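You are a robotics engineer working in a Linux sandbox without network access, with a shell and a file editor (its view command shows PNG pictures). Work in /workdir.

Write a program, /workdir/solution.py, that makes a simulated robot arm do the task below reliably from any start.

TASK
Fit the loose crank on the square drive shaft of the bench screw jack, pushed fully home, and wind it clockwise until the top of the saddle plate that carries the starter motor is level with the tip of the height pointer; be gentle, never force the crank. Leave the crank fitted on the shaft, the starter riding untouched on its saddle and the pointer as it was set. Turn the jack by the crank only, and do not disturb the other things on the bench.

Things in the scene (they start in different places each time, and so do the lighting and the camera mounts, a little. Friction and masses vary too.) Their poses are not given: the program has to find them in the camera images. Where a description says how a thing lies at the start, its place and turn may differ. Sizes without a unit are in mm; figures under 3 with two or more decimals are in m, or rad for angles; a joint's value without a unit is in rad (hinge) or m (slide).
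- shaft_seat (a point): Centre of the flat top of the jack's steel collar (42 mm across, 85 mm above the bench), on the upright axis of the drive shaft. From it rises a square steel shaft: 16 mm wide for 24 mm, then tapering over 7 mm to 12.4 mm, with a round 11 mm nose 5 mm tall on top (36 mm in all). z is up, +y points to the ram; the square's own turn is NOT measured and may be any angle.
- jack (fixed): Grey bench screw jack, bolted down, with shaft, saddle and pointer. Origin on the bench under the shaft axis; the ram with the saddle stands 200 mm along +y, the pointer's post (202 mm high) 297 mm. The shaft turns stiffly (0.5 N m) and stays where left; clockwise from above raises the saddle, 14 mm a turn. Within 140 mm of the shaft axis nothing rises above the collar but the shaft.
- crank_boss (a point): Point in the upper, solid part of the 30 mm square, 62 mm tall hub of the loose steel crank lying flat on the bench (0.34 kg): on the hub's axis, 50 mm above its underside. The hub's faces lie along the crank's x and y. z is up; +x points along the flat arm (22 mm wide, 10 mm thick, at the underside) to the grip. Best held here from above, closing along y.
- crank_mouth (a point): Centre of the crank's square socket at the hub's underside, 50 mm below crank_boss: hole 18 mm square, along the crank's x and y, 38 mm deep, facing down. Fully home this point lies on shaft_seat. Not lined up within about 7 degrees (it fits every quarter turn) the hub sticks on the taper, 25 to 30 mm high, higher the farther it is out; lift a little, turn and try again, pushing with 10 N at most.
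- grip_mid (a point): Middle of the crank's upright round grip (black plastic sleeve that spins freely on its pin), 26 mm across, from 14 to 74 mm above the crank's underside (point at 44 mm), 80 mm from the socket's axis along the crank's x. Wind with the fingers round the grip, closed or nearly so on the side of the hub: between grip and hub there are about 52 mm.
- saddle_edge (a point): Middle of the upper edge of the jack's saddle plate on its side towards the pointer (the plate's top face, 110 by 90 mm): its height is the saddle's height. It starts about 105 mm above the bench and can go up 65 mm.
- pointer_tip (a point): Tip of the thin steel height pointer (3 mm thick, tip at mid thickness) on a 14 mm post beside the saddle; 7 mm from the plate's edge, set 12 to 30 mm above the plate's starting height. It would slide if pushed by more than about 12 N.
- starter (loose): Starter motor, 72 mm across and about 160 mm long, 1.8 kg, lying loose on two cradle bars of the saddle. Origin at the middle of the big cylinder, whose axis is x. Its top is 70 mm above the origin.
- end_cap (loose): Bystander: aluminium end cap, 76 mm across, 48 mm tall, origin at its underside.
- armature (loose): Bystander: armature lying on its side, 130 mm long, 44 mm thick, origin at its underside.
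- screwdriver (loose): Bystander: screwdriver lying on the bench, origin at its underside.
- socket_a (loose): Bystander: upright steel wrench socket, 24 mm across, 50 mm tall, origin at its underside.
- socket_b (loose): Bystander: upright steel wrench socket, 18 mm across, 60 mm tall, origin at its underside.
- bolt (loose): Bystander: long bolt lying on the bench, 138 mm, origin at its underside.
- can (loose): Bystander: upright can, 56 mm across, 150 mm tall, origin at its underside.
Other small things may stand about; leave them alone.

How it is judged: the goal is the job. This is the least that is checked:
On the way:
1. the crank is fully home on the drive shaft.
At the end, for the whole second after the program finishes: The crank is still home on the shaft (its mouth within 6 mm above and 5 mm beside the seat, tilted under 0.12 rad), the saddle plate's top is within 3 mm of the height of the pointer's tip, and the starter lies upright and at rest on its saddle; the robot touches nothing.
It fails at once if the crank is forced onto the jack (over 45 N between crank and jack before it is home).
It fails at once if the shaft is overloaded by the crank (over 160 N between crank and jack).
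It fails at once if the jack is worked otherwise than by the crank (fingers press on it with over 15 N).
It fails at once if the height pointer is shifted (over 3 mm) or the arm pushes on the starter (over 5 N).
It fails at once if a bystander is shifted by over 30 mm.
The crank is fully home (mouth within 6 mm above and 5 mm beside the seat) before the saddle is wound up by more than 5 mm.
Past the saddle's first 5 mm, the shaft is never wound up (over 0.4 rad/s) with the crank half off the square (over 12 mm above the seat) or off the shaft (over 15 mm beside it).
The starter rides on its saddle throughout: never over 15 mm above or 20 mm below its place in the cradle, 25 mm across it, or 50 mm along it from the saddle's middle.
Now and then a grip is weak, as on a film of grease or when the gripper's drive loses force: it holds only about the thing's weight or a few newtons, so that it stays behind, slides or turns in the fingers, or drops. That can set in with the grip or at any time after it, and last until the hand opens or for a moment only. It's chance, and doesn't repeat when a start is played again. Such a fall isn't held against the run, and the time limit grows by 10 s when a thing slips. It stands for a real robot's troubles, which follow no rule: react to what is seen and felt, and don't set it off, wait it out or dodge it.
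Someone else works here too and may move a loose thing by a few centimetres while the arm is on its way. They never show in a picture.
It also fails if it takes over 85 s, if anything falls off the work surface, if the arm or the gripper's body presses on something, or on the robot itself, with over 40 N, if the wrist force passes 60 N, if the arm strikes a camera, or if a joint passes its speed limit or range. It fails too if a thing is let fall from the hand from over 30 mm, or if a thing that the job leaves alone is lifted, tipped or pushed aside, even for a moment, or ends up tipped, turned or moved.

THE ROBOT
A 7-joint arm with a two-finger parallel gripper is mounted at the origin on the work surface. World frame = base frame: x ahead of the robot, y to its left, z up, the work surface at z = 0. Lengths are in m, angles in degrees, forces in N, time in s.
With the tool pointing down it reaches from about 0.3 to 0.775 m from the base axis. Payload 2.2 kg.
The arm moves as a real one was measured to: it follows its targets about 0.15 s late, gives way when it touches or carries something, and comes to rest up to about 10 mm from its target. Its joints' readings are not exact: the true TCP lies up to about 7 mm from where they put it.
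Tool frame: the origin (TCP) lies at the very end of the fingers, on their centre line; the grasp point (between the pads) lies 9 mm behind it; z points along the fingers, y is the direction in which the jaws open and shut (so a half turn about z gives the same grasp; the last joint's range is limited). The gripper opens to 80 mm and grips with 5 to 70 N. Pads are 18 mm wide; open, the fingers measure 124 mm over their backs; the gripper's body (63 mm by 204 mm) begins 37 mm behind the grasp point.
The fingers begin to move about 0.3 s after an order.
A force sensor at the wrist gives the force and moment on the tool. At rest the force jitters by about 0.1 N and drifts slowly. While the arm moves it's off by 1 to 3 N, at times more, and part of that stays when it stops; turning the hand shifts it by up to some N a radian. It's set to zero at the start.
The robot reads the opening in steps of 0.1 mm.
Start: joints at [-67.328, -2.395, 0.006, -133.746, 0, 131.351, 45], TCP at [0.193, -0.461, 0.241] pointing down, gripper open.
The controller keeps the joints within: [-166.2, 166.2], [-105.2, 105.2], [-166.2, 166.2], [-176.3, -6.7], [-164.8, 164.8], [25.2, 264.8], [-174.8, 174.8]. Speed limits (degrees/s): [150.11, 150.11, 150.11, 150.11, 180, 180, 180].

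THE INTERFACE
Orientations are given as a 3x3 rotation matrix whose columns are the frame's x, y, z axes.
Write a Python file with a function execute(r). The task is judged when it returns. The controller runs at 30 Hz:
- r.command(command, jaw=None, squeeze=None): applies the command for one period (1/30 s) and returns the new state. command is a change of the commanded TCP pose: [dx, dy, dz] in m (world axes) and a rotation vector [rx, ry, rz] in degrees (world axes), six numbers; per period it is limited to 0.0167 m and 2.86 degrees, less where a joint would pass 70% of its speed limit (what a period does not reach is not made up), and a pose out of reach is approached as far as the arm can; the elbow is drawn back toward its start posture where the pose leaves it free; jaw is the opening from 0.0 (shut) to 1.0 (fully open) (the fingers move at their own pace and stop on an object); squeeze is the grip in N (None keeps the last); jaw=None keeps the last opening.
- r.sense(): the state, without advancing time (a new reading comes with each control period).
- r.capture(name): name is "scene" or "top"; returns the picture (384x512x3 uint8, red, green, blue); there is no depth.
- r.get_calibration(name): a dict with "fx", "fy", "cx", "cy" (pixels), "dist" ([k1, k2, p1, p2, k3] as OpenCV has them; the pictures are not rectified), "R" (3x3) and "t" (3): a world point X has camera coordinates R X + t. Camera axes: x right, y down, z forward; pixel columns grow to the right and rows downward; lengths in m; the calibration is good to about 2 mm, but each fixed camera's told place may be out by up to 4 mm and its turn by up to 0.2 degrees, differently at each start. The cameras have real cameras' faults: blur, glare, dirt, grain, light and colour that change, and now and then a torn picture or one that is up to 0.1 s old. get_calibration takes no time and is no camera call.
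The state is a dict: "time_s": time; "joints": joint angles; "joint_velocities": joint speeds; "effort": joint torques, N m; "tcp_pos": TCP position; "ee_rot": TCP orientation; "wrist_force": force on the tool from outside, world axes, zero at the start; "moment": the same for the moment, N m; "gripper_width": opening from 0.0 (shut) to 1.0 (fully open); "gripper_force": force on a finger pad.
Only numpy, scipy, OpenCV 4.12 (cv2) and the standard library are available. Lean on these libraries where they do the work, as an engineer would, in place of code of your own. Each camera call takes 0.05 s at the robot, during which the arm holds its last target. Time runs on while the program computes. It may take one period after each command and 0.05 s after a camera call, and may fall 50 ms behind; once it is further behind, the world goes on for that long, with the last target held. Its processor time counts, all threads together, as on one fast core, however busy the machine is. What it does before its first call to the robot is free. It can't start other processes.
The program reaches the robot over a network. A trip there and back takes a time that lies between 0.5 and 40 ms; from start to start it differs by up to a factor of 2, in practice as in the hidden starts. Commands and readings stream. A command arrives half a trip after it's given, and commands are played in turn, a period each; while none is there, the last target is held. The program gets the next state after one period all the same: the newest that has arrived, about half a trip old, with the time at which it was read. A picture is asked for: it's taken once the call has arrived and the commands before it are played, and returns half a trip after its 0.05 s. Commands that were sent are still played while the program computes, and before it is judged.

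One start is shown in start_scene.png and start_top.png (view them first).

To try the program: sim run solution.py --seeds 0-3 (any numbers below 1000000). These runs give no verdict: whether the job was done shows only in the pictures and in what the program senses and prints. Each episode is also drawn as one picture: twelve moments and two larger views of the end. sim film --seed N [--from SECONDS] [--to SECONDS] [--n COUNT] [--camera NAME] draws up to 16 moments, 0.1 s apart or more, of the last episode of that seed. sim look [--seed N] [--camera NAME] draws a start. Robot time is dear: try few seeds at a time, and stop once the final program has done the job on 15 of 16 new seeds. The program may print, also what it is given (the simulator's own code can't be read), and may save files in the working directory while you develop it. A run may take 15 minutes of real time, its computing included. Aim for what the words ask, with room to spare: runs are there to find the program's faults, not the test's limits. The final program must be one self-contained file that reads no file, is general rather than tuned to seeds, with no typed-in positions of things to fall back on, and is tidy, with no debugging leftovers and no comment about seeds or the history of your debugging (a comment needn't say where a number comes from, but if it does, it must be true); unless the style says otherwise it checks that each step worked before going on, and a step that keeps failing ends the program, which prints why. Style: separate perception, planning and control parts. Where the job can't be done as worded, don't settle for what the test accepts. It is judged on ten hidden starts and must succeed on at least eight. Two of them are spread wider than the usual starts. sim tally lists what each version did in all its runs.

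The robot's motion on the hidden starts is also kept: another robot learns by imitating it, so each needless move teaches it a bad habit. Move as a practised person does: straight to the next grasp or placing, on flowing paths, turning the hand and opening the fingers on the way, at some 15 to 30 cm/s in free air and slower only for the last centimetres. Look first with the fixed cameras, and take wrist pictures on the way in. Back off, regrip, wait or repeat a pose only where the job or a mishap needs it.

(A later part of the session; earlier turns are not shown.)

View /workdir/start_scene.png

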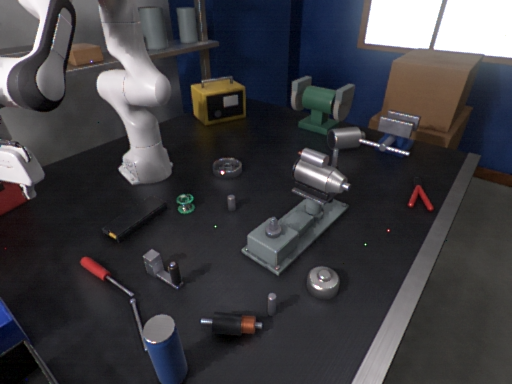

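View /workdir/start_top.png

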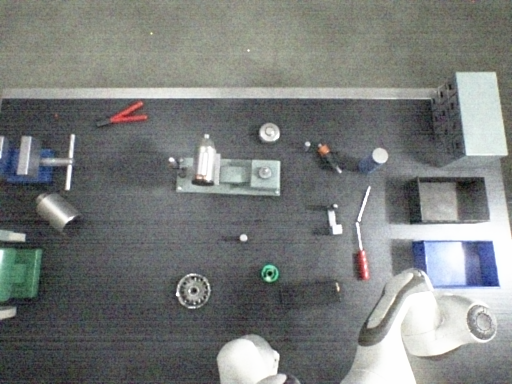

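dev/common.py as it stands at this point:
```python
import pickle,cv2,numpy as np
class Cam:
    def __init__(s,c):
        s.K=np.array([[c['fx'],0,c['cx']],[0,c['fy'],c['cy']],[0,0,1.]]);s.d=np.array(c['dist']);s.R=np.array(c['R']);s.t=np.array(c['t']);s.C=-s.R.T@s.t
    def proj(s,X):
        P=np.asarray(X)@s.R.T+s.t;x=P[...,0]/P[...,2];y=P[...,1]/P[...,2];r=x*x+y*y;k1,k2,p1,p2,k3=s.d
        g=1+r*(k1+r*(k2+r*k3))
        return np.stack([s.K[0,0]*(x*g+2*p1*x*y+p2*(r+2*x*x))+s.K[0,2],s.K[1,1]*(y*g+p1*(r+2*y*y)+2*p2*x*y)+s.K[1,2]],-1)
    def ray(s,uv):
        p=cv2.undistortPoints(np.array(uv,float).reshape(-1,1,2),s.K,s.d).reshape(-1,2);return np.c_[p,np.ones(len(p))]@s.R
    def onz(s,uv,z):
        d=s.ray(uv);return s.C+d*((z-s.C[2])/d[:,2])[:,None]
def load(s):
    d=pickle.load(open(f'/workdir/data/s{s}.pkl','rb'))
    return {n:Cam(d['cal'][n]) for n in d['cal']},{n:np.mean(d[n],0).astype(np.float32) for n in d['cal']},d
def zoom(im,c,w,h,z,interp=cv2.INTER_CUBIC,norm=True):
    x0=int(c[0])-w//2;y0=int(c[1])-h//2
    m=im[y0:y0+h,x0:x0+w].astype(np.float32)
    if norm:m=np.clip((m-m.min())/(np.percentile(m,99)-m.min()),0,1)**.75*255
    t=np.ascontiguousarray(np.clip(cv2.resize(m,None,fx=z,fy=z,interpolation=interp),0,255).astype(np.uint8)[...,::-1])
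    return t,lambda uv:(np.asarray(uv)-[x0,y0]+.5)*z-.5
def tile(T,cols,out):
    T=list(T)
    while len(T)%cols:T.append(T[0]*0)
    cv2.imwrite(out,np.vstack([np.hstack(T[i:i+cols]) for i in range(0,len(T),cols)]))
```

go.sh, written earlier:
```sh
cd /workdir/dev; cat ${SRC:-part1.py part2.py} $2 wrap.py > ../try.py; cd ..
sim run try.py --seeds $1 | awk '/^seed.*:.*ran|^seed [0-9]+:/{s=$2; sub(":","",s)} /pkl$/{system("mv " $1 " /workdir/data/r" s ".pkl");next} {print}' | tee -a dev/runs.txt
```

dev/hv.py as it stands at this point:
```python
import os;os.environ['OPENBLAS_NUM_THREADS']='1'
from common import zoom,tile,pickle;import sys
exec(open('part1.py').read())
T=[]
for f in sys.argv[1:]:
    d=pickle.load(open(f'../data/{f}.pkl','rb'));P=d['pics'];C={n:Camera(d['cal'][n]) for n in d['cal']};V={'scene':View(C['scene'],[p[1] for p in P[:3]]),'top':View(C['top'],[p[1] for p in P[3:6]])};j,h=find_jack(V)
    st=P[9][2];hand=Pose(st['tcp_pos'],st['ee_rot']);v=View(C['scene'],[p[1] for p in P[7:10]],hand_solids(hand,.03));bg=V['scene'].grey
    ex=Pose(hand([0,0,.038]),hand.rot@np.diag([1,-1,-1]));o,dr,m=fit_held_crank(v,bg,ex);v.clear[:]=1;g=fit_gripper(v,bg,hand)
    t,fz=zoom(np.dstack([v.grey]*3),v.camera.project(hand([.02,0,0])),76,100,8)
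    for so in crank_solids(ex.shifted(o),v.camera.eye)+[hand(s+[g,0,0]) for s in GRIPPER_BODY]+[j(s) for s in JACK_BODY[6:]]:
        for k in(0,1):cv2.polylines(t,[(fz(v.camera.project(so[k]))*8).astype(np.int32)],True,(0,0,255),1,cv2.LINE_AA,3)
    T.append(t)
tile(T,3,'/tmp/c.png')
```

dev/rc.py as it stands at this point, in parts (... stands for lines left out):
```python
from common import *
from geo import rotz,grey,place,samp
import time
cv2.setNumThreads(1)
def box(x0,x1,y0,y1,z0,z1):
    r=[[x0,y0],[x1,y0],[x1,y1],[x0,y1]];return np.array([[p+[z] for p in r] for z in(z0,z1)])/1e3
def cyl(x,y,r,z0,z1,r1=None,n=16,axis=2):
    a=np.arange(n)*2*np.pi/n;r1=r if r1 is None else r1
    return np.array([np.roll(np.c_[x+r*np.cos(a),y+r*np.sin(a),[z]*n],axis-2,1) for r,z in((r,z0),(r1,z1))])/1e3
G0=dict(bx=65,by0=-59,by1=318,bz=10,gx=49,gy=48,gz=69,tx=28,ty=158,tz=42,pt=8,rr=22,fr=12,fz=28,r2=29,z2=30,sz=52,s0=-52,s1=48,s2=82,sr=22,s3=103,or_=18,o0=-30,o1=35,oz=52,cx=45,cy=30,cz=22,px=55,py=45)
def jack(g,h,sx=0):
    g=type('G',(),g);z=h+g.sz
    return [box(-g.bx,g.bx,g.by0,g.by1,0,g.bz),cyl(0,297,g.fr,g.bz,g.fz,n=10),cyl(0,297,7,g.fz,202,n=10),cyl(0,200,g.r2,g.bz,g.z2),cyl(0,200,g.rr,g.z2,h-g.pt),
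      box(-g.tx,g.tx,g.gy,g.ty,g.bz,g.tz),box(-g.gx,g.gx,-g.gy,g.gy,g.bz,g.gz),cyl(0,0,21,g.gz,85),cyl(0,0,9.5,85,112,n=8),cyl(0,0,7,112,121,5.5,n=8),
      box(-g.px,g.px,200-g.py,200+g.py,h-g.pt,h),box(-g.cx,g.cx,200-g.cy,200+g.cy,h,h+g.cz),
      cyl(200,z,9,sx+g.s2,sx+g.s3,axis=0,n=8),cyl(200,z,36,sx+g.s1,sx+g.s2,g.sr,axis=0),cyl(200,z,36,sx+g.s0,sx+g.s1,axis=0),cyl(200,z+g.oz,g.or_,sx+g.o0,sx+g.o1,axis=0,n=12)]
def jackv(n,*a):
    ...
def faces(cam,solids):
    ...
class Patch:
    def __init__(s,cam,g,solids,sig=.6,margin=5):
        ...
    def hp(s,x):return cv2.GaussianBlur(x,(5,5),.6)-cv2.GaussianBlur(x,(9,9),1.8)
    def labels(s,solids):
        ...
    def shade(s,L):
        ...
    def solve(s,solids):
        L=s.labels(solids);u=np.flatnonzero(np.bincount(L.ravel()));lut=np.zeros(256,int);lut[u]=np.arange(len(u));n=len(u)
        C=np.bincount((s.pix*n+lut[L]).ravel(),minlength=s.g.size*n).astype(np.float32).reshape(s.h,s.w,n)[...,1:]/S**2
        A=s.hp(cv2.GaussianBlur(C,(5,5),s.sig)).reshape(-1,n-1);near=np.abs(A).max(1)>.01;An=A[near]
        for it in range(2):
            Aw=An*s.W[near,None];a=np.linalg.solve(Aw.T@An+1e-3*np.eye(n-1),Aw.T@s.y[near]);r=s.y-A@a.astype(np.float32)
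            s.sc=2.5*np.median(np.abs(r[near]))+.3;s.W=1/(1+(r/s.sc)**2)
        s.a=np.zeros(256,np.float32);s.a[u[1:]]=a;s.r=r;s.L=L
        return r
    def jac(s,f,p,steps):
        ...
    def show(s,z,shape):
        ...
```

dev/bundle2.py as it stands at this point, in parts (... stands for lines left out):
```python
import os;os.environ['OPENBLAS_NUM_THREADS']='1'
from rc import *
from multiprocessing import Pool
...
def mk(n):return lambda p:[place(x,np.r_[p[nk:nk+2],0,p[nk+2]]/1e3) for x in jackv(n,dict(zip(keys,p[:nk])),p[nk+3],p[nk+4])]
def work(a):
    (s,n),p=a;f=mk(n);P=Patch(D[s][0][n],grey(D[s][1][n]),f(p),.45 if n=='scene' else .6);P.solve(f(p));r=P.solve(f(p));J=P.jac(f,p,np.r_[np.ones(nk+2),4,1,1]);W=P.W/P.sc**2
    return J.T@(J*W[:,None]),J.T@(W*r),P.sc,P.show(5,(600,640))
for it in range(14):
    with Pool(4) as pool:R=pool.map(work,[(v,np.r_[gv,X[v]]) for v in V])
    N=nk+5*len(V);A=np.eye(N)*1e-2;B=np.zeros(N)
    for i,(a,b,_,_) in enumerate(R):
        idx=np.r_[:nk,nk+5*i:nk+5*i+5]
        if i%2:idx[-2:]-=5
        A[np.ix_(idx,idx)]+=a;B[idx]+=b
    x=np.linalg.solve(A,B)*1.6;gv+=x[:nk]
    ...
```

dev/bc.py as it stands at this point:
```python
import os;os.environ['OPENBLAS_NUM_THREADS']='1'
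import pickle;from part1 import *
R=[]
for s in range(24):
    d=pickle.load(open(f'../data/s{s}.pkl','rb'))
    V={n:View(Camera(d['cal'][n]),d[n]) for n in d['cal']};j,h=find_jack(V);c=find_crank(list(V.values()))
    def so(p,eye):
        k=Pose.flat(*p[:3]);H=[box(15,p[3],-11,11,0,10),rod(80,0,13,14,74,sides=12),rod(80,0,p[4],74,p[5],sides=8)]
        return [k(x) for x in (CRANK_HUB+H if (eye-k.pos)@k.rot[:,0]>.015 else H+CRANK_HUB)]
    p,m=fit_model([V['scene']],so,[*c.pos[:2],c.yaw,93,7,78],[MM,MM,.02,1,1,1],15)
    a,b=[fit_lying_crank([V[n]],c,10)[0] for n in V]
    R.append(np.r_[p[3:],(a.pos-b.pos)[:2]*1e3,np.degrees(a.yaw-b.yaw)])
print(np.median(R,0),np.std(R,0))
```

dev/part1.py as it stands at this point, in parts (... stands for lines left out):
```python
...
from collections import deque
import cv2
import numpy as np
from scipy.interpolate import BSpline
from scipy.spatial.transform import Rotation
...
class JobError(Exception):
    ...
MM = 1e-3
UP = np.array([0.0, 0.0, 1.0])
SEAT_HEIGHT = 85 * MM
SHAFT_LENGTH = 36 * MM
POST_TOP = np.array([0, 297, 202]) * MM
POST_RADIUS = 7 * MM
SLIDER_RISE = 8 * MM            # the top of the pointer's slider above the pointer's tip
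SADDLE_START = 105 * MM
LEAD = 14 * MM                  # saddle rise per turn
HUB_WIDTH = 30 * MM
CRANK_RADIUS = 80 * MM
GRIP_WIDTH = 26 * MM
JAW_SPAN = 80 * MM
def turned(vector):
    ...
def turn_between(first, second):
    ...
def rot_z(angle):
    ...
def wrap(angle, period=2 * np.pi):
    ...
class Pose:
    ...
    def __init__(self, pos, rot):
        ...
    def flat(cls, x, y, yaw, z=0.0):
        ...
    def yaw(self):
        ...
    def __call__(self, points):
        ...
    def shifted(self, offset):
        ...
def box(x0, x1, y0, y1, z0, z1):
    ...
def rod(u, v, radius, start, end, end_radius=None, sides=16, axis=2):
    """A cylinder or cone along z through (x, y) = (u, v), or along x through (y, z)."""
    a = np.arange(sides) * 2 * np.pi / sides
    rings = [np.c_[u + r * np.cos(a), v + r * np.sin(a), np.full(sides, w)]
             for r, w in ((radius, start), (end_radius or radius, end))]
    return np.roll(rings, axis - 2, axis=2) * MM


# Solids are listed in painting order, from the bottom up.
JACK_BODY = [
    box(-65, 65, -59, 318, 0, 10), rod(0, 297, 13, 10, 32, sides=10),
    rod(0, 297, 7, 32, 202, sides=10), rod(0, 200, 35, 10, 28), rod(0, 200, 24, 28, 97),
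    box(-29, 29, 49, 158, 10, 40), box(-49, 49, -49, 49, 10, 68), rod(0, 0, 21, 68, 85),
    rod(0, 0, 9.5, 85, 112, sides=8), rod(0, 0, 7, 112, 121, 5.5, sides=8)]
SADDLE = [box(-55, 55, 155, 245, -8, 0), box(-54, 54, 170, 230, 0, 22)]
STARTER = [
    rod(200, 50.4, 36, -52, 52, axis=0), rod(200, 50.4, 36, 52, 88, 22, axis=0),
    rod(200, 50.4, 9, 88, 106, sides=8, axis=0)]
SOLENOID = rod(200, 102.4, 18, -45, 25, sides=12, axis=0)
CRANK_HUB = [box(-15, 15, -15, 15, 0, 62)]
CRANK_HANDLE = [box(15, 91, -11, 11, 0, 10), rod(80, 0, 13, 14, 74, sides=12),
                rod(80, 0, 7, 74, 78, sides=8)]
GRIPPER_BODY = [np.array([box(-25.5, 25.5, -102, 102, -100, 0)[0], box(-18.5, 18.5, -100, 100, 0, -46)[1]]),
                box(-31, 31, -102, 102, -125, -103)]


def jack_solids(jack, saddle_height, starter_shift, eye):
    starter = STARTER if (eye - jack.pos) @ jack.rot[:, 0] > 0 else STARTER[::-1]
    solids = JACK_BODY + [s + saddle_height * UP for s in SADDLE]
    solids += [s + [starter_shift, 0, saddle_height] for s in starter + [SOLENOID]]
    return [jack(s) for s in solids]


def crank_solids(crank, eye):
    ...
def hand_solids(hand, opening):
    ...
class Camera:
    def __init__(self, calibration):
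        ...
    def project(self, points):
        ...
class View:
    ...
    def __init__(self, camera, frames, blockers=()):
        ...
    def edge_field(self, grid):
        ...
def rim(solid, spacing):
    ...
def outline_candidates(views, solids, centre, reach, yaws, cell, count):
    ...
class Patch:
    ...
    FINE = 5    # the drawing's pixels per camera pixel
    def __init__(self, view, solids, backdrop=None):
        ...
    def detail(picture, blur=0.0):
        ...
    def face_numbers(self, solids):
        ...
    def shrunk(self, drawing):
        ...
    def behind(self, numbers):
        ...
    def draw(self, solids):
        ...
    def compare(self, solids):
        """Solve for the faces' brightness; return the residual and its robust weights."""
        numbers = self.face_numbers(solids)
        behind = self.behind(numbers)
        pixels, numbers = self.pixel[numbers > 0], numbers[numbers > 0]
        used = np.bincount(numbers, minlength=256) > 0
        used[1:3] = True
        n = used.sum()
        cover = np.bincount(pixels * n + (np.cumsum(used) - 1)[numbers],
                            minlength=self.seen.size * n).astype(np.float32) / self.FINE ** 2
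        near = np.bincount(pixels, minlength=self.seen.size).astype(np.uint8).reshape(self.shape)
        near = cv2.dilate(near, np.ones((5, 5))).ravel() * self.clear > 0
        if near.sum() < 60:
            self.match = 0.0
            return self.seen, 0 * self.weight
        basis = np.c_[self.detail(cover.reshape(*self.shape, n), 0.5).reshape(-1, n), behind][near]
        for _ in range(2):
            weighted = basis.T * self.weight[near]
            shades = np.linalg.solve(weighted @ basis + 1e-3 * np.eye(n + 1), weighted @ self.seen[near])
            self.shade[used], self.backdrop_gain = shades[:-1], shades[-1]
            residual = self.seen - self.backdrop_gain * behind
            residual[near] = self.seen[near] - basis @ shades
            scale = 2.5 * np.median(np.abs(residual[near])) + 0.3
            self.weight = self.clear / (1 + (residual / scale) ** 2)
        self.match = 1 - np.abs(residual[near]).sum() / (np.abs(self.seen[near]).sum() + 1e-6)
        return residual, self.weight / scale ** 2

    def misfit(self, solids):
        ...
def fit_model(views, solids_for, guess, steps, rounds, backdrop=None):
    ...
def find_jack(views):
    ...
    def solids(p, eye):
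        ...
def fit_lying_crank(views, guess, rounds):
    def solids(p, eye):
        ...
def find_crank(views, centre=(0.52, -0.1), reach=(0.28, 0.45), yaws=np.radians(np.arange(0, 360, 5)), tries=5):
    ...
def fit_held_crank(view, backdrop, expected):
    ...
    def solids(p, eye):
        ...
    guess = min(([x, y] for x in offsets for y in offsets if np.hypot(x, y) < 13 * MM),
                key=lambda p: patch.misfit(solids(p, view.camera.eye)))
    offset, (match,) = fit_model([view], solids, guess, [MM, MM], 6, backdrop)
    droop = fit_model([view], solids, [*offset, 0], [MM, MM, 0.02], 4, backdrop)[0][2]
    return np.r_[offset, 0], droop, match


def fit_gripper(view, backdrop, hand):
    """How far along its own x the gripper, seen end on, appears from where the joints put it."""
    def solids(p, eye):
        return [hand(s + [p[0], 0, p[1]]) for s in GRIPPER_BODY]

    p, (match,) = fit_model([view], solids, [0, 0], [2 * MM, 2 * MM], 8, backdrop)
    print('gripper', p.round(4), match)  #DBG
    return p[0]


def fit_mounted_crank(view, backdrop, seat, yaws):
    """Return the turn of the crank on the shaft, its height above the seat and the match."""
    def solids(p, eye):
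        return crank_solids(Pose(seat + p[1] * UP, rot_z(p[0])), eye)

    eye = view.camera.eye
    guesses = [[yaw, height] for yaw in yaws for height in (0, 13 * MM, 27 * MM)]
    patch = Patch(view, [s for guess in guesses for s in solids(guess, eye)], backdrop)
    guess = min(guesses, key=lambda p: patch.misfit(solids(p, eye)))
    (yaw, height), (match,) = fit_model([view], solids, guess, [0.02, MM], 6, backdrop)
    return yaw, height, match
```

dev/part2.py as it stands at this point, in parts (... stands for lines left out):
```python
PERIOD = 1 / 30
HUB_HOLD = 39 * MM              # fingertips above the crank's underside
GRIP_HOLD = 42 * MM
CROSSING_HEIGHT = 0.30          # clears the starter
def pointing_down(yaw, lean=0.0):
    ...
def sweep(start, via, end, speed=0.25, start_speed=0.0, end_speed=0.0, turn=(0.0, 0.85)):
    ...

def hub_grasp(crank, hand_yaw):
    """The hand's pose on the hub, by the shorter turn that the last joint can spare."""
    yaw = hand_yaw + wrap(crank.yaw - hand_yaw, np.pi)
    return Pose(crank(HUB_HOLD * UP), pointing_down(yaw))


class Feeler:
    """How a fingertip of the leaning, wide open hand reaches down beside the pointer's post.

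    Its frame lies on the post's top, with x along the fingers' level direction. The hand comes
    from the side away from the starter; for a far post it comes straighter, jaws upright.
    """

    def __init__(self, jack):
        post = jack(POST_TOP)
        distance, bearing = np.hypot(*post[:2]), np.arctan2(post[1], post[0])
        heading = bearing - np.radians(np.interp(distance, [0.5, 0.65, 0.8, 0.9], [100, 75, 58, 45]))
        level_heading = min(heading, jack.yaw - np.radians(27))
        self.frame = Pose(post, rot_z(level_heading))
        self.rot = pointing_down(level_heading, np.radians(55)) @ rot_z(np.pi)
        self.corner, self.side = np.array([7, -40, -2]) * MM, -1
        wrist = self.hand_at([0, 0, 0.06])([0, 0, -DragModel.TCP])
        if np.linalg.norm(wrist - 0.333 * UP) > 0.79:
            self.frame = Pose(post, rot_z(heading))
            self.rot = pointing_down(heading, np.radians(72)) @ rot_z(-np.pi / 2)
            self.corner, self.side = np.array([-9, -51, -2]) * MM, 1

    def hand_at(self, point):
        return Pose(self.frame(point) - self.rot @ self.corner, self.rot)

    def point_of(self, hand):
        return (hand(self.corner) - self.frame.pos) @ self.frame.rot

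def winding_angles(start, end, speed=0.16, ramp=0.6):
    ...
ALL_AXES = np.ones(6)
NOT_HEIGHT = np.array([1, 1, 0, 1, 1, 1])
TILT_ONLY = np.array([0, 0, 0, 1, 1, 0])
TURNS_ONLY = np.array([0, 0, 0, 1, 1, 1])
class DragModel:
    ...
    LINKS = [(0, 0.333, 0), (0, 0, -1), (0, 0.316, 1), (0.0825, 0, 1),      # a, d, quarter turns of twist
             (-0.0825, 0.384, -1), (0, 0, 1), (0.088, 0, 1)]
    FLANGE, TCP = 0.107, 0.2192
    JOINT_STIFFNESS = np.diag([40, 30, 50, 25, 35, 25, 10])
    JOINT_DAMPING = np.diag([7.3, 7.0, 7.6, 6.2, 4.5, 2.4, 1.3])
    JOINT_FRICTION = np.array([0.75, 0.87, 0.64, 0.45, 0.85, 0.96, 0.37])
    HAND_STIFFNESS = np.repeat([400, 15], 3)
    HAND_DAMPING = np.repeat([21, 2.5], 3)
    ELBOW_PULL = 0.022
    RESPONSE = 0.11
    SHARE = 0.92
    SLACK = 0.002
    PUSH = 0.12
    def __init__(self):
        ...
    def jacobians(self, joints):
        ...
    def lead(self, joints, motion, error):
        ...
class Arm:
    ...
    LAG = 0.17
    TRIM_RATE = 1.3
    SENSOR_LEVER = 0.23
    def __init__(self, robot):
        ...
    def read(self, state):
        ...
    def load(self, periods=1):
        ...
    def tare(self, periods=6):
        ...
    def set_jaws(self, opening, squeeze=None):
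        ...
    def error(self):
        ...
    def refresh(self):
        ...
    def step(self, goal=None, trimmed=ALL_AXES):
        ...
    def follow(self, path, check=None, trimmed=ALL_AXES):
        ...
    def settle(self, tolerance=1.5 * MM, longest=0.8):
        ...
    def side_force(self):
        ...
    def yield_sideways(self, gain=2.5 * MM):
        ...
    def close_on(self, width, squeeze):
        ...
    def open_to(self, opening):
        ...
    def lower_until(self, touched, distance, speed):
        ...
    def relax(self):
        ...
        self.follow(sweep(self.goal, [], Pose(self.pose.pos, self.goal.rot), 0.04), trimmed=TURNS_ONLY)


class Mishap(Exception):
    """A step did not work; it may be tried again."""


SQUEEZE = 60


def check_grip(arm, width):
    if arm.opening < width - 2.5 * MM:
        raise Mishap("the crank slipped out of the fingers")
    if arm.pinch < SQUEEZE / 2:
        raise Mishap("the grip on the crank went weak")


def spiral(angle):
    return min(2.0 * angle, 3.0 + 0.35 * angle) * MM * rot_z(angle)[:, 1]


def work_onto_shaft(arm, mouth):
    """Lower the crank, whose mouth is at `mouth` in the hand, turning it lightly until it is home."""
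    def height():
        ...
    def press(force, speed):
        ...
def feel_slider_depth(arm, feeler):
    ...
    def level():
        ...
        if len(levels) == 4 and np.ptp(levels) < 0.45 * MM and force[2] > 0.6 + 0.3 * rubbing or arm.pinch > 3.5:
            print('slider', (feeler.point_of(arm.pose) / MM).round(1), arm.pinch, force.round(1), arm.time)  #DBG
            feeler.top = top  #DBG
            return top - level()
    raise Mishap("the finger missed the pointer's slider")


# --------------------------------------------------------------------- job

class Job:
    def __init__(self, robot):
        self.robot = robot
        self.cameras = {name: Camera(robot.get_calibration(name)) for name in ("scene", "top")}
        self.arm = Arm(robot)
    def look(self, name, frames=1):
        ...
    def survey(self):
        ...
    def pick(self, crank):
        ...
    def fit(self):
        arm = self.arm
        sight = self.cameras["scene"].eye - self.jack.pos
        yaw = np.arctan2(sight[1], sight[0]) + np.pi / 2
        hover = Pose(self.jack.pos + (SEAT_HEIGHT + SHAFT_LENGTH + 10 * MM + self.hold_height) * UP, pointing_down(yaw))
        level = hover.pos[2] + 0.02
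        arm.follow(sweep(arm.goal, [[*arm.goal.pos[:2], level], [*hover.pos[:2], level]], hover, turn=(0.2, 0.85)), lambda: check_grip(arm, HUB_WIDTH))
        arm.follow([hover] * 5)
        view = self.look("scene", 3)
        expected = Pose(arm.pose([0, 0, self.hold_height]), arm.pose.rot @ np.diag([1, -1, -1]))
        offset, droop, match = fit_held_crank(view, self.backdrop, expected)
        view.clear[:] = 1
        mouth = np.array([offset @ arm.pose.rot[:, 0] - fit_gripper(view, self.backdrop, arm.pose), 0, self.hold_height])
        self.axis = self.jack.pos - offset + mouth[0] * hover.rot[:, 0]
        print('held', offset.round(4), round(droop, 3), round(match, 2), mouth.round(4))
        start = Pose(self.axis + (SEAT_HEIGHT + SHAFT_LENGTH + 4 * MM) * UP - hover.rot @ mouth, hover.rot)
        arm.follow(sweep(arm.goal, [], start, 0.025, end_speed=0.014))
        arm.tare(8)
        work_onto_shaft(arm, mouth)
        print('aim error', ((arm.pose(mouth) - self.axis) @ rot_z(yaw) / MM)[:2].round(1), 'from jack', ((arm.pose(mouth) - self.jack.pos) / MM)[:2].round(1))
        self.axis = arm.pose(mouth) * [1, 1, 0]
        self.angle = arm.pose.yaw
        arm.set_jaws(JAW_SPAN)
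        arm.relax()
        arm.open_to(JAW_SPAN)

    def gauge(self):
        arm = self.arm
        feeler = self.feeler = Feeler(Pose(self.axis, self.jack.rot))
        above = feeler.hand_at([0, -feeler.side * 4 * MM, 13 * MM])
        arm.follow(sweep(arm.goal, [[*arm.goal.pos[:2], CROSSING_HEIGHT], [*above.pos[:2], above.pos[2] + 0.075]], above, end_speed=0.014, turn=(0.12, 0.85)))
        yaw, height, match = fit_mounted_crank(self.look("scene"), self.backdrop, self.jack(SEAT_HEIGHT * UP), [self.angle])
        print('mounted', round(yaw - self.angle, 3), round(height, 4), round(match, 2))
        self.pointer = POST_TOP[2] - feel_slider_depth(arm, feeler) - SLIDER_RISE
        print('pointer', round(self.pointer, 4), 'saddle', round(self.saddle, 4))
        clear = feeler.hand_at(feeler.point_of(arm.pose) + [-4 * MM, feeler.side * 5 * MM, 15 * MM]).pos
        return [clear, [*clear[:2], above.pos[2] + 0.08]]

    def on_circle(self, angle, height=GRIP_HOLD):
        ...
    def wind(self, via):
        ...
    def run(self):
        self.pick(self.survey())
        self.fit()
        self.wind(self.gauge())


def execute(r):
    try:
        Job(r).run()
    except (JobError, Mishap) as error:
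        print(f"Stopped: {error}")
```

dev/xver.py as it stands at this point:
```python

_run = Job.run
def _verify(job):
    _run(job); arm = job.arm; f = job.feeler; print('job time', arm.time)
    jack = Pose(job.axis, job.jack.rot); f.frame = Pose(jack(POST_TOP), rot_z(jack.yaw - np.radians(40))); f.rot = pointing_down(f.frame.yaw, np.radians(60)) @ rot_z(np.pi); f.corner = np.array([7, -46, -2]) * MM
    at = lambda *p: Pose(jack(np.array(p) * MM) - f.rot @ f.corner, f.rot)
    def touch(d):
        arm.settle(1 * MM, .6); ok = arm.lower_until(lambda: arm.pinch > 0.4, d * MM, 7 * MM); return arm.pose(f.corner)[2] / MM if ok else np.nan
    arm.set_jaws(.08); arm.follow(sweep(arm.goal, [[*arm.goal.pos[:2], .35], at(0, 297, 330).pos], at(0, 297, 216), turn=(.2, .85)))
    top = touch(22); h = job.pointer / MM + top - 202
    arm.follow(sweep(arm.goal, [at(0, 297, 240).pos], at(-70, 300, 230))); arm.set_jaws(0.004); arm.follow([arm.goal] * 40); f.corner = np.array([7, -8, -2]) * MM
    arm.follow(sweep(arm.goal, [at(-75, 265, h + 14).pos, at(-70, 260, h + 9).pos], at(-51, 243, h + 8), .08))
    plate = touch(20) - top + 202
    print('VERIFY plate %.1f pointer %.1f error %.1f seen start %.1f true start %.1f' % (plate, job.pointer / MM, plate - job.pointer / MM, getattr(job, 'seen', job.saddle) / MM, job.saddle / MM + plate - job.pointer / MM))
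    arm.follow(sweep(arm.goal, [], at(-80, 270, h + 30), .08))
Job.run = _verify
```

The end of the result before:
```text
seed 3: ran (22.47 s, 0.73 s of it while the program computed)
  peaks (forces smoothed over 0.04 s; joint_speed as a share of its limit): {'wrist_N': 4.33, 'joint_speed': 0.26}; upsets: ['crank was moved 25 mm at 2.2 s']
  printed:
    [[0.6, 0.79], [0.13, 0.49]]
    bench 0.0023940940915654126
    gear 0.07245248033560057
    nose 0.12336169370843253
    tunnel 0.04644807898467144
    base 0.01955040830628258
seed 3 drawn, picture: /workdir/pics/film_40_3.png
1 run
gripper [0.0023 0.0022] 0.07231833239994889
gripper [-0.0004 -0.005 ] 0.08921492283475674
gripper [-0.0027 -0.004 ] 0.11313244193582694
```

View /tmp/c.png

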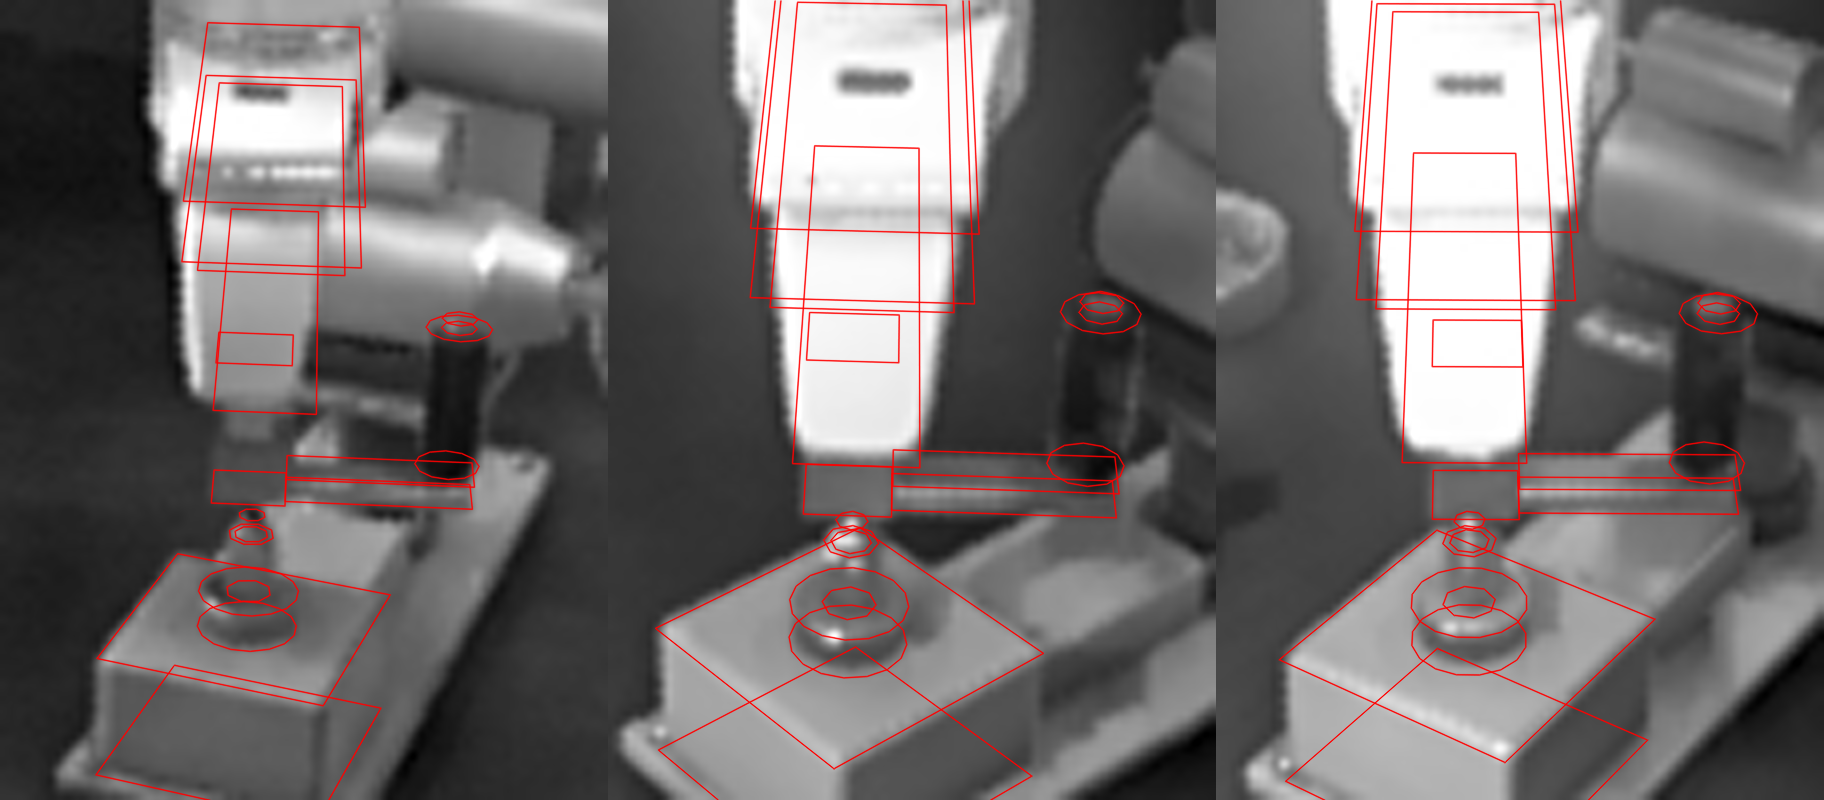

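```bash
cd /workdir/dev; sed -i 's/bz=10,gx=49,gy=48,gz=69,tx=28,ty=158,tz=42,pt=8,rr=22,fr=12,fz=28,r2=29,z2=30,sz=52,s0=-52,s1=48,s2=82,sr=22,s3=103,or_=18,o0=-30,o1=35,oz=52,cx=45/bz=12,gx=49,gy=49,gz=70,tx=29,ty=158,tz=44,pt=8,rr=24,fr=13,fz=34,r2=36,z2=30,sz=50.4,s0=-52,s1=54,s2=88,sr=22,s3=106,or_=18,o0=-45,o1=25,oz=52,cx=54/; s/1e-3\*np.eye(n-1)/2e-2*np.eye(n-1)/' rc.py; sed -i 's/^    x=np.linalg.solve(A,B)\*1.6/    for k in("bz","gz","tz","px","py","oz"):A[keys.index(k),keys.index(k)]+=1e9\n&/' bundle2.py; python3 bundle2.py | tail -6
python3 - <<'E'
from common import *
for f in('h1','h2','h3'):
    d=pickle.load(open(f'../data/{f}.pkl','rb'));st=d['pics'][9][2];c=Cam(d['cal']['scene']);R=st['ee_rot'];p=st['tcp_pos']
    ce=c.proj(p+R@[.02,0,0]).astype(int)-[38,50];u={'h1':(262,92),'h2':(873-608,81),'h3':(1469-1216,84)}[f];uv=(np.array(u)+.5)/8-.5+ce
    print((c.onz(uv,p[2]+.13)[0]-p)@R)
E
```

```bash
cd /workdir; mkdir -p data/looks; for s in 0 $(seq 24 103); do f=$(sim look --seed $s --camera top | awk '{print $2}'); mv $f data/looks/$s.png; done; cd dev; cat > looks.py <<'E'
import os;os.environ['OPENBLAS_NUM_THREADS']='1'
import pickle,glob
exec(open('part1.py').read()+open('part2.py').read())
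cam=Camera(pickle.load(open('../data/s0.pkl','rb'))['cal']['top']);ref=cv2.imread('../data/looks/0.png');sift=cv2.SIFT_create(contrastThreshold=.02);k0,d0=sift.detectAndCompute(ref,None);O=[]
for s in range(24,104):
    im=cv2.imread(f'../data/looks/{s}.png');k,d=sift.detectAndCompute(im,None);m=[a for a,b in cv2.BFMatcher().knnMatch(d,d0,2) if a.distance<.8*b.distance]
    H,_=cv2.findHomography(np.float32([k[a.queryIdx].pt for a in m]),np.float32([k0[a.trainIdx].pt for a in m]),cv2.RANSAC,2.5);v=View(cam,[cv2.warpPerspective(im,H,(512,384))])
    (j,sc),=outline_candidates([v],[JACK_BODY[0],JACK_BODY[6]],(.55,.05),(.27,.4),np.radians(np.arange(-60,61,3)),.005,1)
    (c,sc2),=outline_candidates([v],[CRANK_HUB[0],CRANK_HANDLE[0],CRANK_HANDLE[2]],(.5,-.2),(.25,.25),np.radians(np.arange(0,360,5)),.003,1)
    f=Feeler(j);O.append([s,*j.pos[:2],np.degrees(j.yaw),sc,np.hypot(*j(POST_TOP)[:2]),f.side,np.degrees(j.yaw-f.frame.yaw),*c.pos[:2],np.degrees(c.yaw),sc2])
O=np.array(O);np.set_printoptions(precision=2,suppress=True,linewidth=150);O=O[O[:,5].argsort()];print(O[:8]);print(O[-12:]);print(np.percentile(O,[0,5,95,100],axis=0))
E
python3 looks.py
```

```text
{'bx': 65.6, 'by0': -60.6, 'by1': 316.6, 'bz': 12.0, 'gx': 48.9, 'gy': 49.1, 'gz': 70.0, 'tx': 29.1, 'ty': 157.0, 'tz': 44.0, 'pt': 7.5, 'rr': 24.4, 'fr': 13.3, 'fz': 32.7, 'r2': 39.1, 'z2': 32.5, 'sz': 48.6, 's0': -53.5, 's1': 52.8, 's2': 86.1, 'sr': 22.5, 's3': 104.5, 'or_': 18.2, 'o0': -46.6, 'o1': 23.5, 'oz': 52.0, 'cx': 54.2, 'cy': 31.8, 'cz': 22.1, 'px': 55.0, 'py': 45.0} 7.4437156
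[[109.8 106.7 107.4 109.8 111.  106.2 110.6 110.5 105.6 108.6 108.9 110.2 108.2 107.8 109.8 108.4 106.9 105.8 108.  107.8 110.  109.1 107.8 109.6]
 [  6.3  -0.5   2.9  -4.7   3.1  -5.1   8.5  -1.    6.8   5.3   1.7  -3.   -0.6  -5.4   4.    3.4   3.6  -3.3   9.8  -1.6   0.7   3.7   1.2   3.9]]
[[ -6.1   8.3  -3.1   2.9   3.    3.4   6.7   4.3   9.6  -5.2   5.1   4.9   8.6  -0.7   3.2   6.1   8.8   7.6   8.7  -1.7   6.4  -4.3   2.    2.5]
 [  0.5 -10.8  -0.3  -3.9   2.4  -4.6  -1.8  -1.8  -5.7  -1.2   0.1  -5.2 -13.   -6.2  -4.3  -5.8   1.5  -4.1  -6.2  -3.3  -6.   -4.8  -1.6   1.1]
 [ -1.3   6.    8.1   5.8   9.9   8.2   5.    0.7   4.4   3.    7.6   1.7   9.6   5.4   1.1   9.9   6.6  10.6   4.2  -0.9   2.9   5.6   1.7   6. ]]
[-0.00412782  0.00625582 -0.13001095]
[ 0.00083673  0.02330186 -0.13003069]
[-0.0018782   0.01982637 -0.13003843]
```

```text
[[  70.      0.44    0.02   15.      0.92    0.47   -1.     74.41    0.51   -0.19  -55.      0.65]
 [  73.      0.48    0.01   18.      0.9     0.48   -1.     80.65    0.48   -0.29   30.      0.78]
 [  69.      0.36   -0.16  -33.      0.53    0.53   -1.     52.43    0.25   -0.34 -125.      0.64]
 [  38.      0.48   -0.02    3.      0.88    0.53   -1.     66.79    0.37   -0.35  -25.      0.79]
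 [  46.      0.51   -0.07    3.      0.88    0.54   -1.     71.89    0.52   -0.28  -50.      0.74]
 [  76.      0.49    0.01    6.      0.76    0.54   -1.     65.12    0.5    -0.27  -30.      0.81]
 [  43.      0.46    0.1    12.      0.95    0.56   -1.     57.93    0.52   -0.15  -45.      0.78]
 [  37.      0.52   -0.      6.      0.95    0.56   -1.     64.31    0.49   -0.05  105.      0.66]]
[[ 74.     0.58   0.18   6.     0.89   0.73  -1.    30.81   0.46  -0.18  45.     0.83]
 [ 95.     0.64   0.01  -6.     0.92   0.73  -1.    35.59   0.36  -0.25  10.     0.77]
 [ 93.     0.59   0.12  -3.     0.89   0.73  -1.    28.08   0.42  -0.11 -10.     0.81]
 [ 24.     0.59   0.14   0.     0.92   0.73  -1.    29.58   0.3   -0.41   0.     0.49]
 [ 40.     0.57   0.06 -15.     0.88   0.73  -1.    27.     0.48  -0.32 -75.     0.69]
 [ 64.     0.66  -0.04  -6.     0.9    0.74  -1.    39.45   0.42  -0.2  -35.     0.79]
 [ 27.     0.56   0.15  -6.     0.87   0.74  -1.    27.     0.39  -0.32 -10.     0.73]
 [ 89.     0.49   0.18 -15.     0.84   0.74  -1.    27.     0.47  -0.1   -5.     0.78]
 [ 28.     0.58   0.06 -15.     0.88   0.74  -1.    27.     0.48  -0.2  -20.     0.8 ]
 [ 58.     0.61   0.01 -12.     0.93   0.74  -1.    29.39   0.42  -0.15  10.     0.83]
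 [ 98.     0.52   0.22  -6.     0.88   0.75  -1.    27.     0.39  -0.18   0.     0.87]
 [ 86.     0.55   0.33 -24.     0.6    0.89   1.   -20.04   0.32  -0.29  55.     0.7 ]]
[[  24.      0.36   -0.16  -33.      0.53    0.47   -1.    -20.04    0.25   -0.41 -125.      0.49]
 [  27.95    0.44   -0.05  -15.      0.84    0.54   -1.     27.      0.36   -0.34  -55.25    0.65]
 [  99.05    0.64    0.19   15.      0.94    0.74   -1.     67.04    0.58   -0.1    40.      0.85]
 [ 103.      0.67    0.33   18.      0.96    0.89    1.     80.65    0.62   -0.05  105.      0.87]]
```

```bash
cd /workdir/dev; python3 - <<'E'
s=open('part1.py').read()
def rep(a,b):
    global s
    assert a in s,a
    s=s.replace(a,b)
def span(a,b,new):
    global s
    i=s.index(a);j=s.index(b,i) if b else len(s);s=s[:i]+new+s[j:]
span('GRIPPER_BODY','\n\ndef jack_solids','GRIPPER_MARK = np.array([0, 50, -112]) * MM     # a dark slot on top of the gripper\'s body\n')
span('def fit_gripper','def fit_mounted','''def gripper_offset(view, hand):
    """How far along its own x the gripper, seen end on, appears from where the joints put it."""
    expected, beside = view.camera.project(hand([GRIPPER_MARK, GRIPPER_MARK + [MM, 0, 0]]))
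    window = cv2.getRectSubPix(view.grey, (25, 21), tuple(expected.tolist()))
    dark = cv2.morphologyEx(window, cv2.MORPH_BLACKHAT, np.ones((7, 1)))
    row = 5 + cv2.blur(dark, (7, 1))[5:16, 6:19].max(1).argmax()
    profile = dark[row - 1:row + 2].sum(0)
    weight = np.clip(profile / (profile.max() + 1e-6) - 0.35, 0, 0.4) + 1e-6
    return (np.average(np.arange(25), weights=weight) - 12) / (beside - expected)[0] * MM


''')
rep("1e-3 * np.eye(n + 1)","0.02 * np.eye(n + 1)")
open('part1.py','w').write(s)

s=open('part2.py').read()
span('def spiral','# --------------------------------------------------------------------- job','''class Fitting:
    """Works the crank, whose mouth lies at `mouth` in the hand, from above the shaft down to the seat."""
    NOSE, SHOULDER, TAPER = 33.3 * MM, 29 * MM, 21.5 * MM   # the mouth rests on each above this height

    def __init__(self, arm, mouth):
        self.arm, self.mouth = arm, mouth

    def height(self):
        return self.arm.pose(self.mouth)[2] - SEAT_HEIGHT

    def press(self, force, speed=12 * MM):
        """The shift for one period that sinks at `speed` until the push is `force`."""
        if self.arm.opening < HUB_WIDTH - 3 * MM:
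            raise Mishap("the crank slipped out of the fingers")
        return -UP * np.clip(speed * (1 - self.arm.load(2)[2] / force), -8 * MM, speed) * PERIOD

    def land(self):
        arm = self.arm
        arm.lower_until(lambda: arm.load()[2] > 1.5 or self.height() < self.SHOULDER, 30 * MM, 14 * MM)

    def find_nose(self):
        """Slide in a small spiral on top of the nose until the socket drops over it."""
        def spiral(angle):
            return min(2.5 * angle, 3.0 + 0.35 * angle) * MM * rot_z(angle + arm.goal.yaw)[:, 0]

        arm, angle = self.arm, 0.0
        while self.height() > self.NOSE:
            if angle > 16:
                raise Mishap("the socket did not find the shaft's nose")
            further = angle + (0.09 if arm.load()[2] > 1.0 else 0.03)
            arm.step(arm.goal.shifted(self.press(5.0) + spiral(further) - spiral(angle)), NOT_HEIGHT)
            angle = further
        print('spiral', round(angle, 1))  #DBG

    def centre(self):
        """Ease off the square's shoulder, feel two walls of the socket and back off to its middle."""
        arm = self.arm
        axes, origin = rot_z(arm.goal.yaw), arm.pose.pos + 0.7 * MM * UP
        target, found = np.array([10, 10, 0]) * MM, np.zeros(2, bool)
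        for _ in range(75):
            here = (arm.pose.pos - origin) @ axes
            walls = ~found & (-(arm.side_force() @ axes)[:2] > 0.9 + 0.6 * max(arm.load()[2], 0))
            target[:2][walls] = here[:2][walls] - NOSE_PLAY
            found |= walls
            if found.all() and np.abs(here - target)[:2].max() < 0.9 * MM:
                break
            shift = np.clip(target - (arm.goal.pos - origin) @ axes, -0.7 * MM, [0.35 * MM, 0.35 * MM, MM])
            arm.step(arm.goal.shifted(axes @ shift))
        print('centre', found, (target / MM).round(1), _)  #DBG

    def line_up(self):
        """Turn under a light push, far too weakly to turn the shaft, until the squares match."""
        arm, turn, centred_at, deadline = self.arm, 0.0, -np.inf, self.arm.time + 14
        while self.height() > self.TAPER:
            if arm.time > deadline or turn > 2.6:
                raise Mishap("the socket did not line up with the square")
            load = arm.load(2)
            if self.height() > self.SHOULDER and arm.load()[2] > 1.5 and turn > centred_at + 0.9:
                self.centre()
                self.land()
                centred_at = turn
                continue
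            step = 0.55 * PERIOD * (load[2] > 1.8) * np.clip((0.35 + load[5]) / 0.15, 0, 1)
            rot, turn = rot_z(step) @ arm.goal.rot, turn + step
            push = np.interp(-load[5], [0.1, 0.3], [5.0, 2.2])
            mouth = arm.goal(self.mouth) + self.press(push) + arm.yield_sideways() * (self.height() < self.SHOULDER)
            arm.step(Pose(mouth - rot @ self.mouth, rot), TILT_ONLY if self.height() < self.SHOULDER else NOT_HEIGHT)
        print('turn', round(np.degrees(turn)))  #DBG

    def push_home(self):
        arm, deadline, heights = self.arm, self.arm.time + 5, deque([np.inf], maxlen=4)
        while self.height() > 3.5 * MM or arm.load(2)[2] < 3.0 or heights[0] - self.height() > 0.3 * MM:
            if arm.time > deadline or self.height() < -6 * MM:
                raise Mishap("the crank did not come to rest on its seat")
            heights.append(self.height())
            untwist = rot_z(np.clip(arm.load(2)[5], -0.3, 0.3) * 0.6 * PERIOD)
            shift = self.press(8.0, 28 * MM if self.height() > 10 * MM else 10 * MM) + arm.yield_sideways()
            arm.step(Pose(arm.goal.pos + shift, untwist @ arm.goal.rot), TILT_ONLY)
        print('seated', round(self.height(), 4), arm.time)  #DBG

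    def run(self):
        self.land()
        print('touch', round(self.height(), 4), self.arm.time)  #DBG
        self.find_nose()
        self.line_up()
        self.push_home()


def feel_slider_depth(arm, feeler):
    """From just above the post, run the fingertip over its top and down to the pointer's slider.

    Returns the depth of the slider below the post's top. The pad force is the finest sense of
    touch there is; it reads half the force on the one finger.
    """
    outward = -feeler.frame.rot[:, 1]

    def tip():
        return feeler.point_of(arm.pose)

    if not arm.lower_until(lambda: arm.pinch > TOUCH, 26 * MM, 14 * MM):
        raise Mishap("the finger missed the pointer's post")
    (_, edge, top), deadline = tip(), arm.time + 4
    print('post', (tip() / MM).round(1), arm.time)  #DBG
    while tip()[2] > top - 2 * MM:
        if arm.time > deadline:
            raise Mishap("the finger did not find the edge of the pointer's post")
        touching = arm.pinch > TOUCH / 2
        if touching:
            edge, top = tip()[1], max(top, tip()[2])
        sink = np.clip(14 * MM * (1 - arm.pinch / 0.9), -10 * MM, 14 * MM)
        arm.step(arm.goal.shifted((11 * MM * touching * outward - sink * UP) * PERIOD), NOT_HEIGHT)
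    print('edge', round(edge / MM, 1), round(top / MM, 1), arm.time)  #DBG
    levels, speed, deadline = deque([np.inf], maxlen=3), 10 * MM, arm.time + 8
    while arm.time < deadline and tip()[2] > top - 88 * MM and arm.pinch < 4:
        _, side, level = tip()
        if arm.pinch < TOUCH / 2:
            arm.tare(1)
        force = arm.side_force()
        if force @ outward > 0.3 + 2 * force[2] and top - level < 52 * MM:
            edge = min(edge, side)
        if top - level > 45 * MM and levels[0] - level < 0.45 * MM and force[2] > 0.5 + 0.4 * force @ outward:
            print('slider', (tip() / MM).round(1), round(edge / MM, 1), round(arm.pinch, 1), force.round(1), arm.time)  #DBG
            feeler.edge = edge  #DBG
            return top - level
        levels.append(level)
        speed = min(speed + 3 * MM, np.interp(top - level, [30 * MM, 48 * MM], [45 * MM, 12 * MM]))
        away = np.clip(feeler.point_of(arm.goal)[1] - (edge - 1.3 * MM), -0.3 * MM, 0.3 * MM)
        arm.step(arm.goal.shifted(away * outward - speed * PERIOD * UP))
    raise Mishap("the finger did not come to rest on the pointer's slider")


''')
rep("SQUEEZE = 60\n","SQUEEZE = 60\nTOUCH = 0.15\nNOSE_PLAY = 3.5 * MM\n")
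rep("if arm.opening < width - 2.5 * MM","if arm.opening < width - 4 * MM")
span('class Feeler','    def hand_at','''class Feeler:
    """How one fingertip of the leaning, wide open hand reaches down beside the pointer's post.

    Its frame lies on the post's top, with x the way the fingers point. The hand comes from
    the side away from the starter, and about square to the arm, which keeps the wrist easy.
    """
    CORNER = np.array([4, -40, 4]) * MM     # the lowest inner corner of the fingertip

    def __init__(self, jack):
        post = jack(POST_TOP)
        distance, bearing = np.hypot(*post[:2]), np.arctan2(post[1], post[0])
        heading = min(bearing - np.radians(np.interp(distance, [0.5, 0.65, 0.8], [100, 75, 58])),
                      jack.yaw - np.radians(27))
        self.frame = Pose(post, rot_z(heading))
        self.rot = pointing_down(heading, np.radians(55)) @ rot_z(np.pi)
        self.corner = np.array([8, -40, -1]) * MM

''')
rep('''    CORNER = np.array([4, -40, 4]) * MM     # the lowest inner corner of the fingertip\n''','')
rep("-feeler.side * 4 * MM, 13 * MM","4 * MM, 15 * MM");rep("feeler.side * 5 * MM","-5 * MM")
rep("        view.clear[:] = 1\n","");rep("fit_gripper(view, self.backdrop, arm.pose)","gripper_offset(view, arm.pose)")
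rep("- offset + mouth[0] * hover.rot[:, 0]","- offset + hover.rot @ [mouth[0], -2.5 * MM, 0]")
rep('''        self.pick(self.survey())
        self.fit()
''','''        self.pick(self.survey())
        grasp = self.arm.goal
        try:
            self.fit()
        except Mishap as m:
            print(m)
            if np.linalg.norm(self.arm.pose.pos - grasp.pos) > 0.02:
                raise
            self.arm.set_jaws(45 * MM)
            self.arm.follow(sweep(self.arm.goal, [], grasp))
            self.arm.open_to(45 * MM)
            self.arm.close_on(HUB_WIDTH, SQUEEZE)
            self.fit()
''')
open('part2.py','w').write(s)
E
cat > xver.py <<'E'

_run = Job.run
def _verify(job):
    _run(job); arm = job.arm; f = job.feeler; print('job time', arm.time)
    jack = Pose(job.axis + f.frame.rot[:, 1] * (f.edge + 7 * MM), job.jack.rot); rot = pointing_down(jack.yaw - np.radians(40), np.radians(60)) @ rot_z(np.pi); corner = np.array([8, -46, -1]) * MM
    at = lambda *p: Pose(jack(np.array(p) * MM) - rot @ corner, rot)
    def touch(d):
        ok = arm.lower_until(lambda: arm.pinch > 0.5, d * MM, 8 * MM); return arm.pose(corner)[2] / MM if ok else np.nan
    arm.set_jaws(.08); arm.follow(sweep(arm.goal, [[*arm.goal.pos[:2], .33], at(0, 297, 320).pos], at(0, 297, 218), turn=(.3, .85)))
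    top = touch(24); h = job.pointer / MM + top - 202
    arm.follow(sweep(arm.goal, [at(0, 297, 240).pos], at(-70, 300, 230))); arm.set_jaws(0.004); arm.follow([arm.goal] * 25); corner = np.array([8, -8, -1]) * MM
    arm.follow(sweep(arm.goal, [at(-75, 265, h + 12).pos, at(-70, 260, h + 7).pos], at(-53, 244, h + 6), .08))
    plate = touch(18) - top + 202
    print('VERIFY plate %.1f pointer %.1f error %.1f seen start %.1f true start %.1f' % (plate, job.pointer / MM, plate - job.pointer / MM, getattr(job, 'seen', job.saddle) / MM, job.saddle / MM + plate - job.pointer / MM))
    arm.follow(sweep(arm.goal, [], at(-80, 270, h + 30), .08))
Job.run = _verify
E
bash go.sh 0-3 xver.py
```

```text
seed 0: stopped at 8.77 s: the program stopped with an error, or used up its computing time (8.77 s, 1.32 s of it while the program computed)
  peaks (forces smoothed over 0.04 s; joint_speed as a share of its limit): {'wrist_N': 4.77, 'joint_speed': 0.3}
  printed:
    Traceback (most recent call last):
      File "/workdir/try.py", line 931, in execute
        try: _exec(_R(r))
             ~~~~~^^^^^^^
      File "/workdir/try.py", line 897, in execute
        Job(r).run()
        ~~~~~~~~~~^^
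      File "/workdir/try.py", line 903, in _verify
        _run(job); arm = job.arm; f = job.feeler; print('job time', arm.time)
        ~~~~^^^^^
      File "/workdir/try.py", line 882, in run
        self.fit()
        ~~~~~~~~^^
      File "/workdir/try.py", line 832, in fit
        work_onto_shaft(arm, mouth)
        ^^^^^^^^^^^^^^^
    NameError: name 'work_onto_shaft' is not defined
    [[0.45, 0.65], [0.17, 0.52]]
    [[0.35, 0.64]]
    moved [ 0.0007 -0.0024  0.    ] 0.014
    pick True [ 0.0001 -0.0007 -0.0007] 5.2167
    held [-0.0034  0.0099  0.    ] -0.001 0.46 [0.007  0.     0.0383]
seed 1: stopped at 9.12 s: the program stopped with an error, or used up its computing time (9.12 s, 0.74 s of it while the program computed)
  peaks (forces smoothed over 0.04 s; joint_speed as a share of its limit): {'wrist_N': 4.88, 'joint_speed': 0.26}
  printed:
    Traceback (most recent call last):
      File "/workdir/try.py", line 931, in execute
        try: _exec(_R(r))
             ~~~~~^^^^^^^
      File "/workdir/try.py", line 897, in execute
        Job(r).run()
        ~~~~~~~~~~^^
      File "/workdir/try.py", line 903, in _verify
        _run(job); arm = job.arm; f = job.feeler; print('job time', arm.time)
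        ~~~~^^^^^
      File "/workdir/try.py", line 882, in run
        self.fit()
        ~~~~~~~~^^
      File "/workdir/try.py", line 832, in fit
        work_onto_shaft(arm, mouth)
        ^^^^^^^^^^^^^^^
    NameError: name 'work_onto_shaft' is not defined
    [[0.58, 0.85], [0.26, 0.42]]
    [[0.49, 0.65]]
    moved [-0.0011 -0.0011  0.    ] -0.002
    pick True [ 0.0003 -0.002  -0.0005] 5.5833
    held [-0.0057  0.0039  0.    ] 0.001 0.57 [-0.0057  0.      0.0385]
seed 2: stopped at 8.78 s: the program stopped with an error, or used up its computing time (8.78 s, 0.98 s of it while the program computed)
  peaks (forces smoothed over 0.04 s; joint_speed as a share of its limit): {'wrist_N': 4.76, 'joint_speed': 0.25}; upsets: ['crank was moved 19 mm at 3.3 s']
  printed:
    Traceback (most recent call last):
      File "/workdir/try.py", line 931, in execute
        try: _exec(_R(r))
             ~~~~~^^^^^^^
      File "/workdir/try.py", line 897, in execute
        Job(r).run()
        ~~~~~~~~~~^^
      File "/workdir/try.py", line 903, in _verify
        _run(job); arm = job.arm; f = job.feeler; print('job time', arm.time)
        ~~~~^^^^^
      File "/workdir/try.py", line 882, in run
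        self.fit()
        ~~~~~~~~^^
      File "/workdir/try.py", line 832, in fit
        work_onto_shaft(arm, mouth)
        ^^^^^^^^^^^^^^^
    NameError: name 'work_onto_shaft' is not defined
    [[0.52, 0.87], [0.19, 0.53]]
    [[0.36, 0.92]]
    moved [ 0.0179 -0.0108  0.    ] 0.009
    pick True [ 0.     -0.0002 -0.002 ] 5.6
    held [-0.0052  0.0034  0.    ] -0.003 0.52 [-0.0033  0.      0.037 ]
seed 3: stopped at 8.52 s: the program stopped with an error, or used up its computing time (8.52 s, 1.25 s of it while the program computed)
  peaks (forces smoothed over 0.04 s; joint_speed as a share of its limit): {'wrist_N': 4.76, 'joint_speed': 0.27}; upsets: ['crank was moved 25 mm at 2.6 s']
  printed:
    Traceback (most recent call last):
      File "/workdir/try.py", line 931, in execute
        try: _exec(_R(r))
             ~~~~~^^^^^^^
      File "/workdir/try.py", line 897, in execute
        Job(r).run()
        ~~~~~~~~~~^^
      File "/workdir/try.py", line 903, in _verify
        _run(job); arm = job.arm; f = job.feeler; print('job time', arm.time)
        ~~~~^^^^^
      File "/workdir/try.py", line 882, in run
        self.fit()
        ~~~~~~~~^^
      File "/workdir/try.py", line 832, in fit
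        work_onto_shaft(arm, mouth)
        ^^^^^^^^^^^^^^^
    NameError: name 'work_onto_shaft' is not defined
    [[0.59, 0.79], [0.11, 0.49]]
    [[0.62, 0.86]]
    moved [-0.0124  0.0223  0.    ] 0.003
    pick True [ 0.0005 -0.001  -0.0007] 5.4917
    held [-0.0029  0.004   0.    ] 0.006 0.42 [-0.0001  0.      0.0383]
seed 0 drawn, picture: /workdir/pics/film_44_0.png
seed 1 drawn, picture: /workdir/pics/film_44_1.png
seed 2 drawn, picture: /workdir/pics/film_44_2.png
seed 3 drawn, picture: /workdir/pics/film_44_3.png
4 run
```

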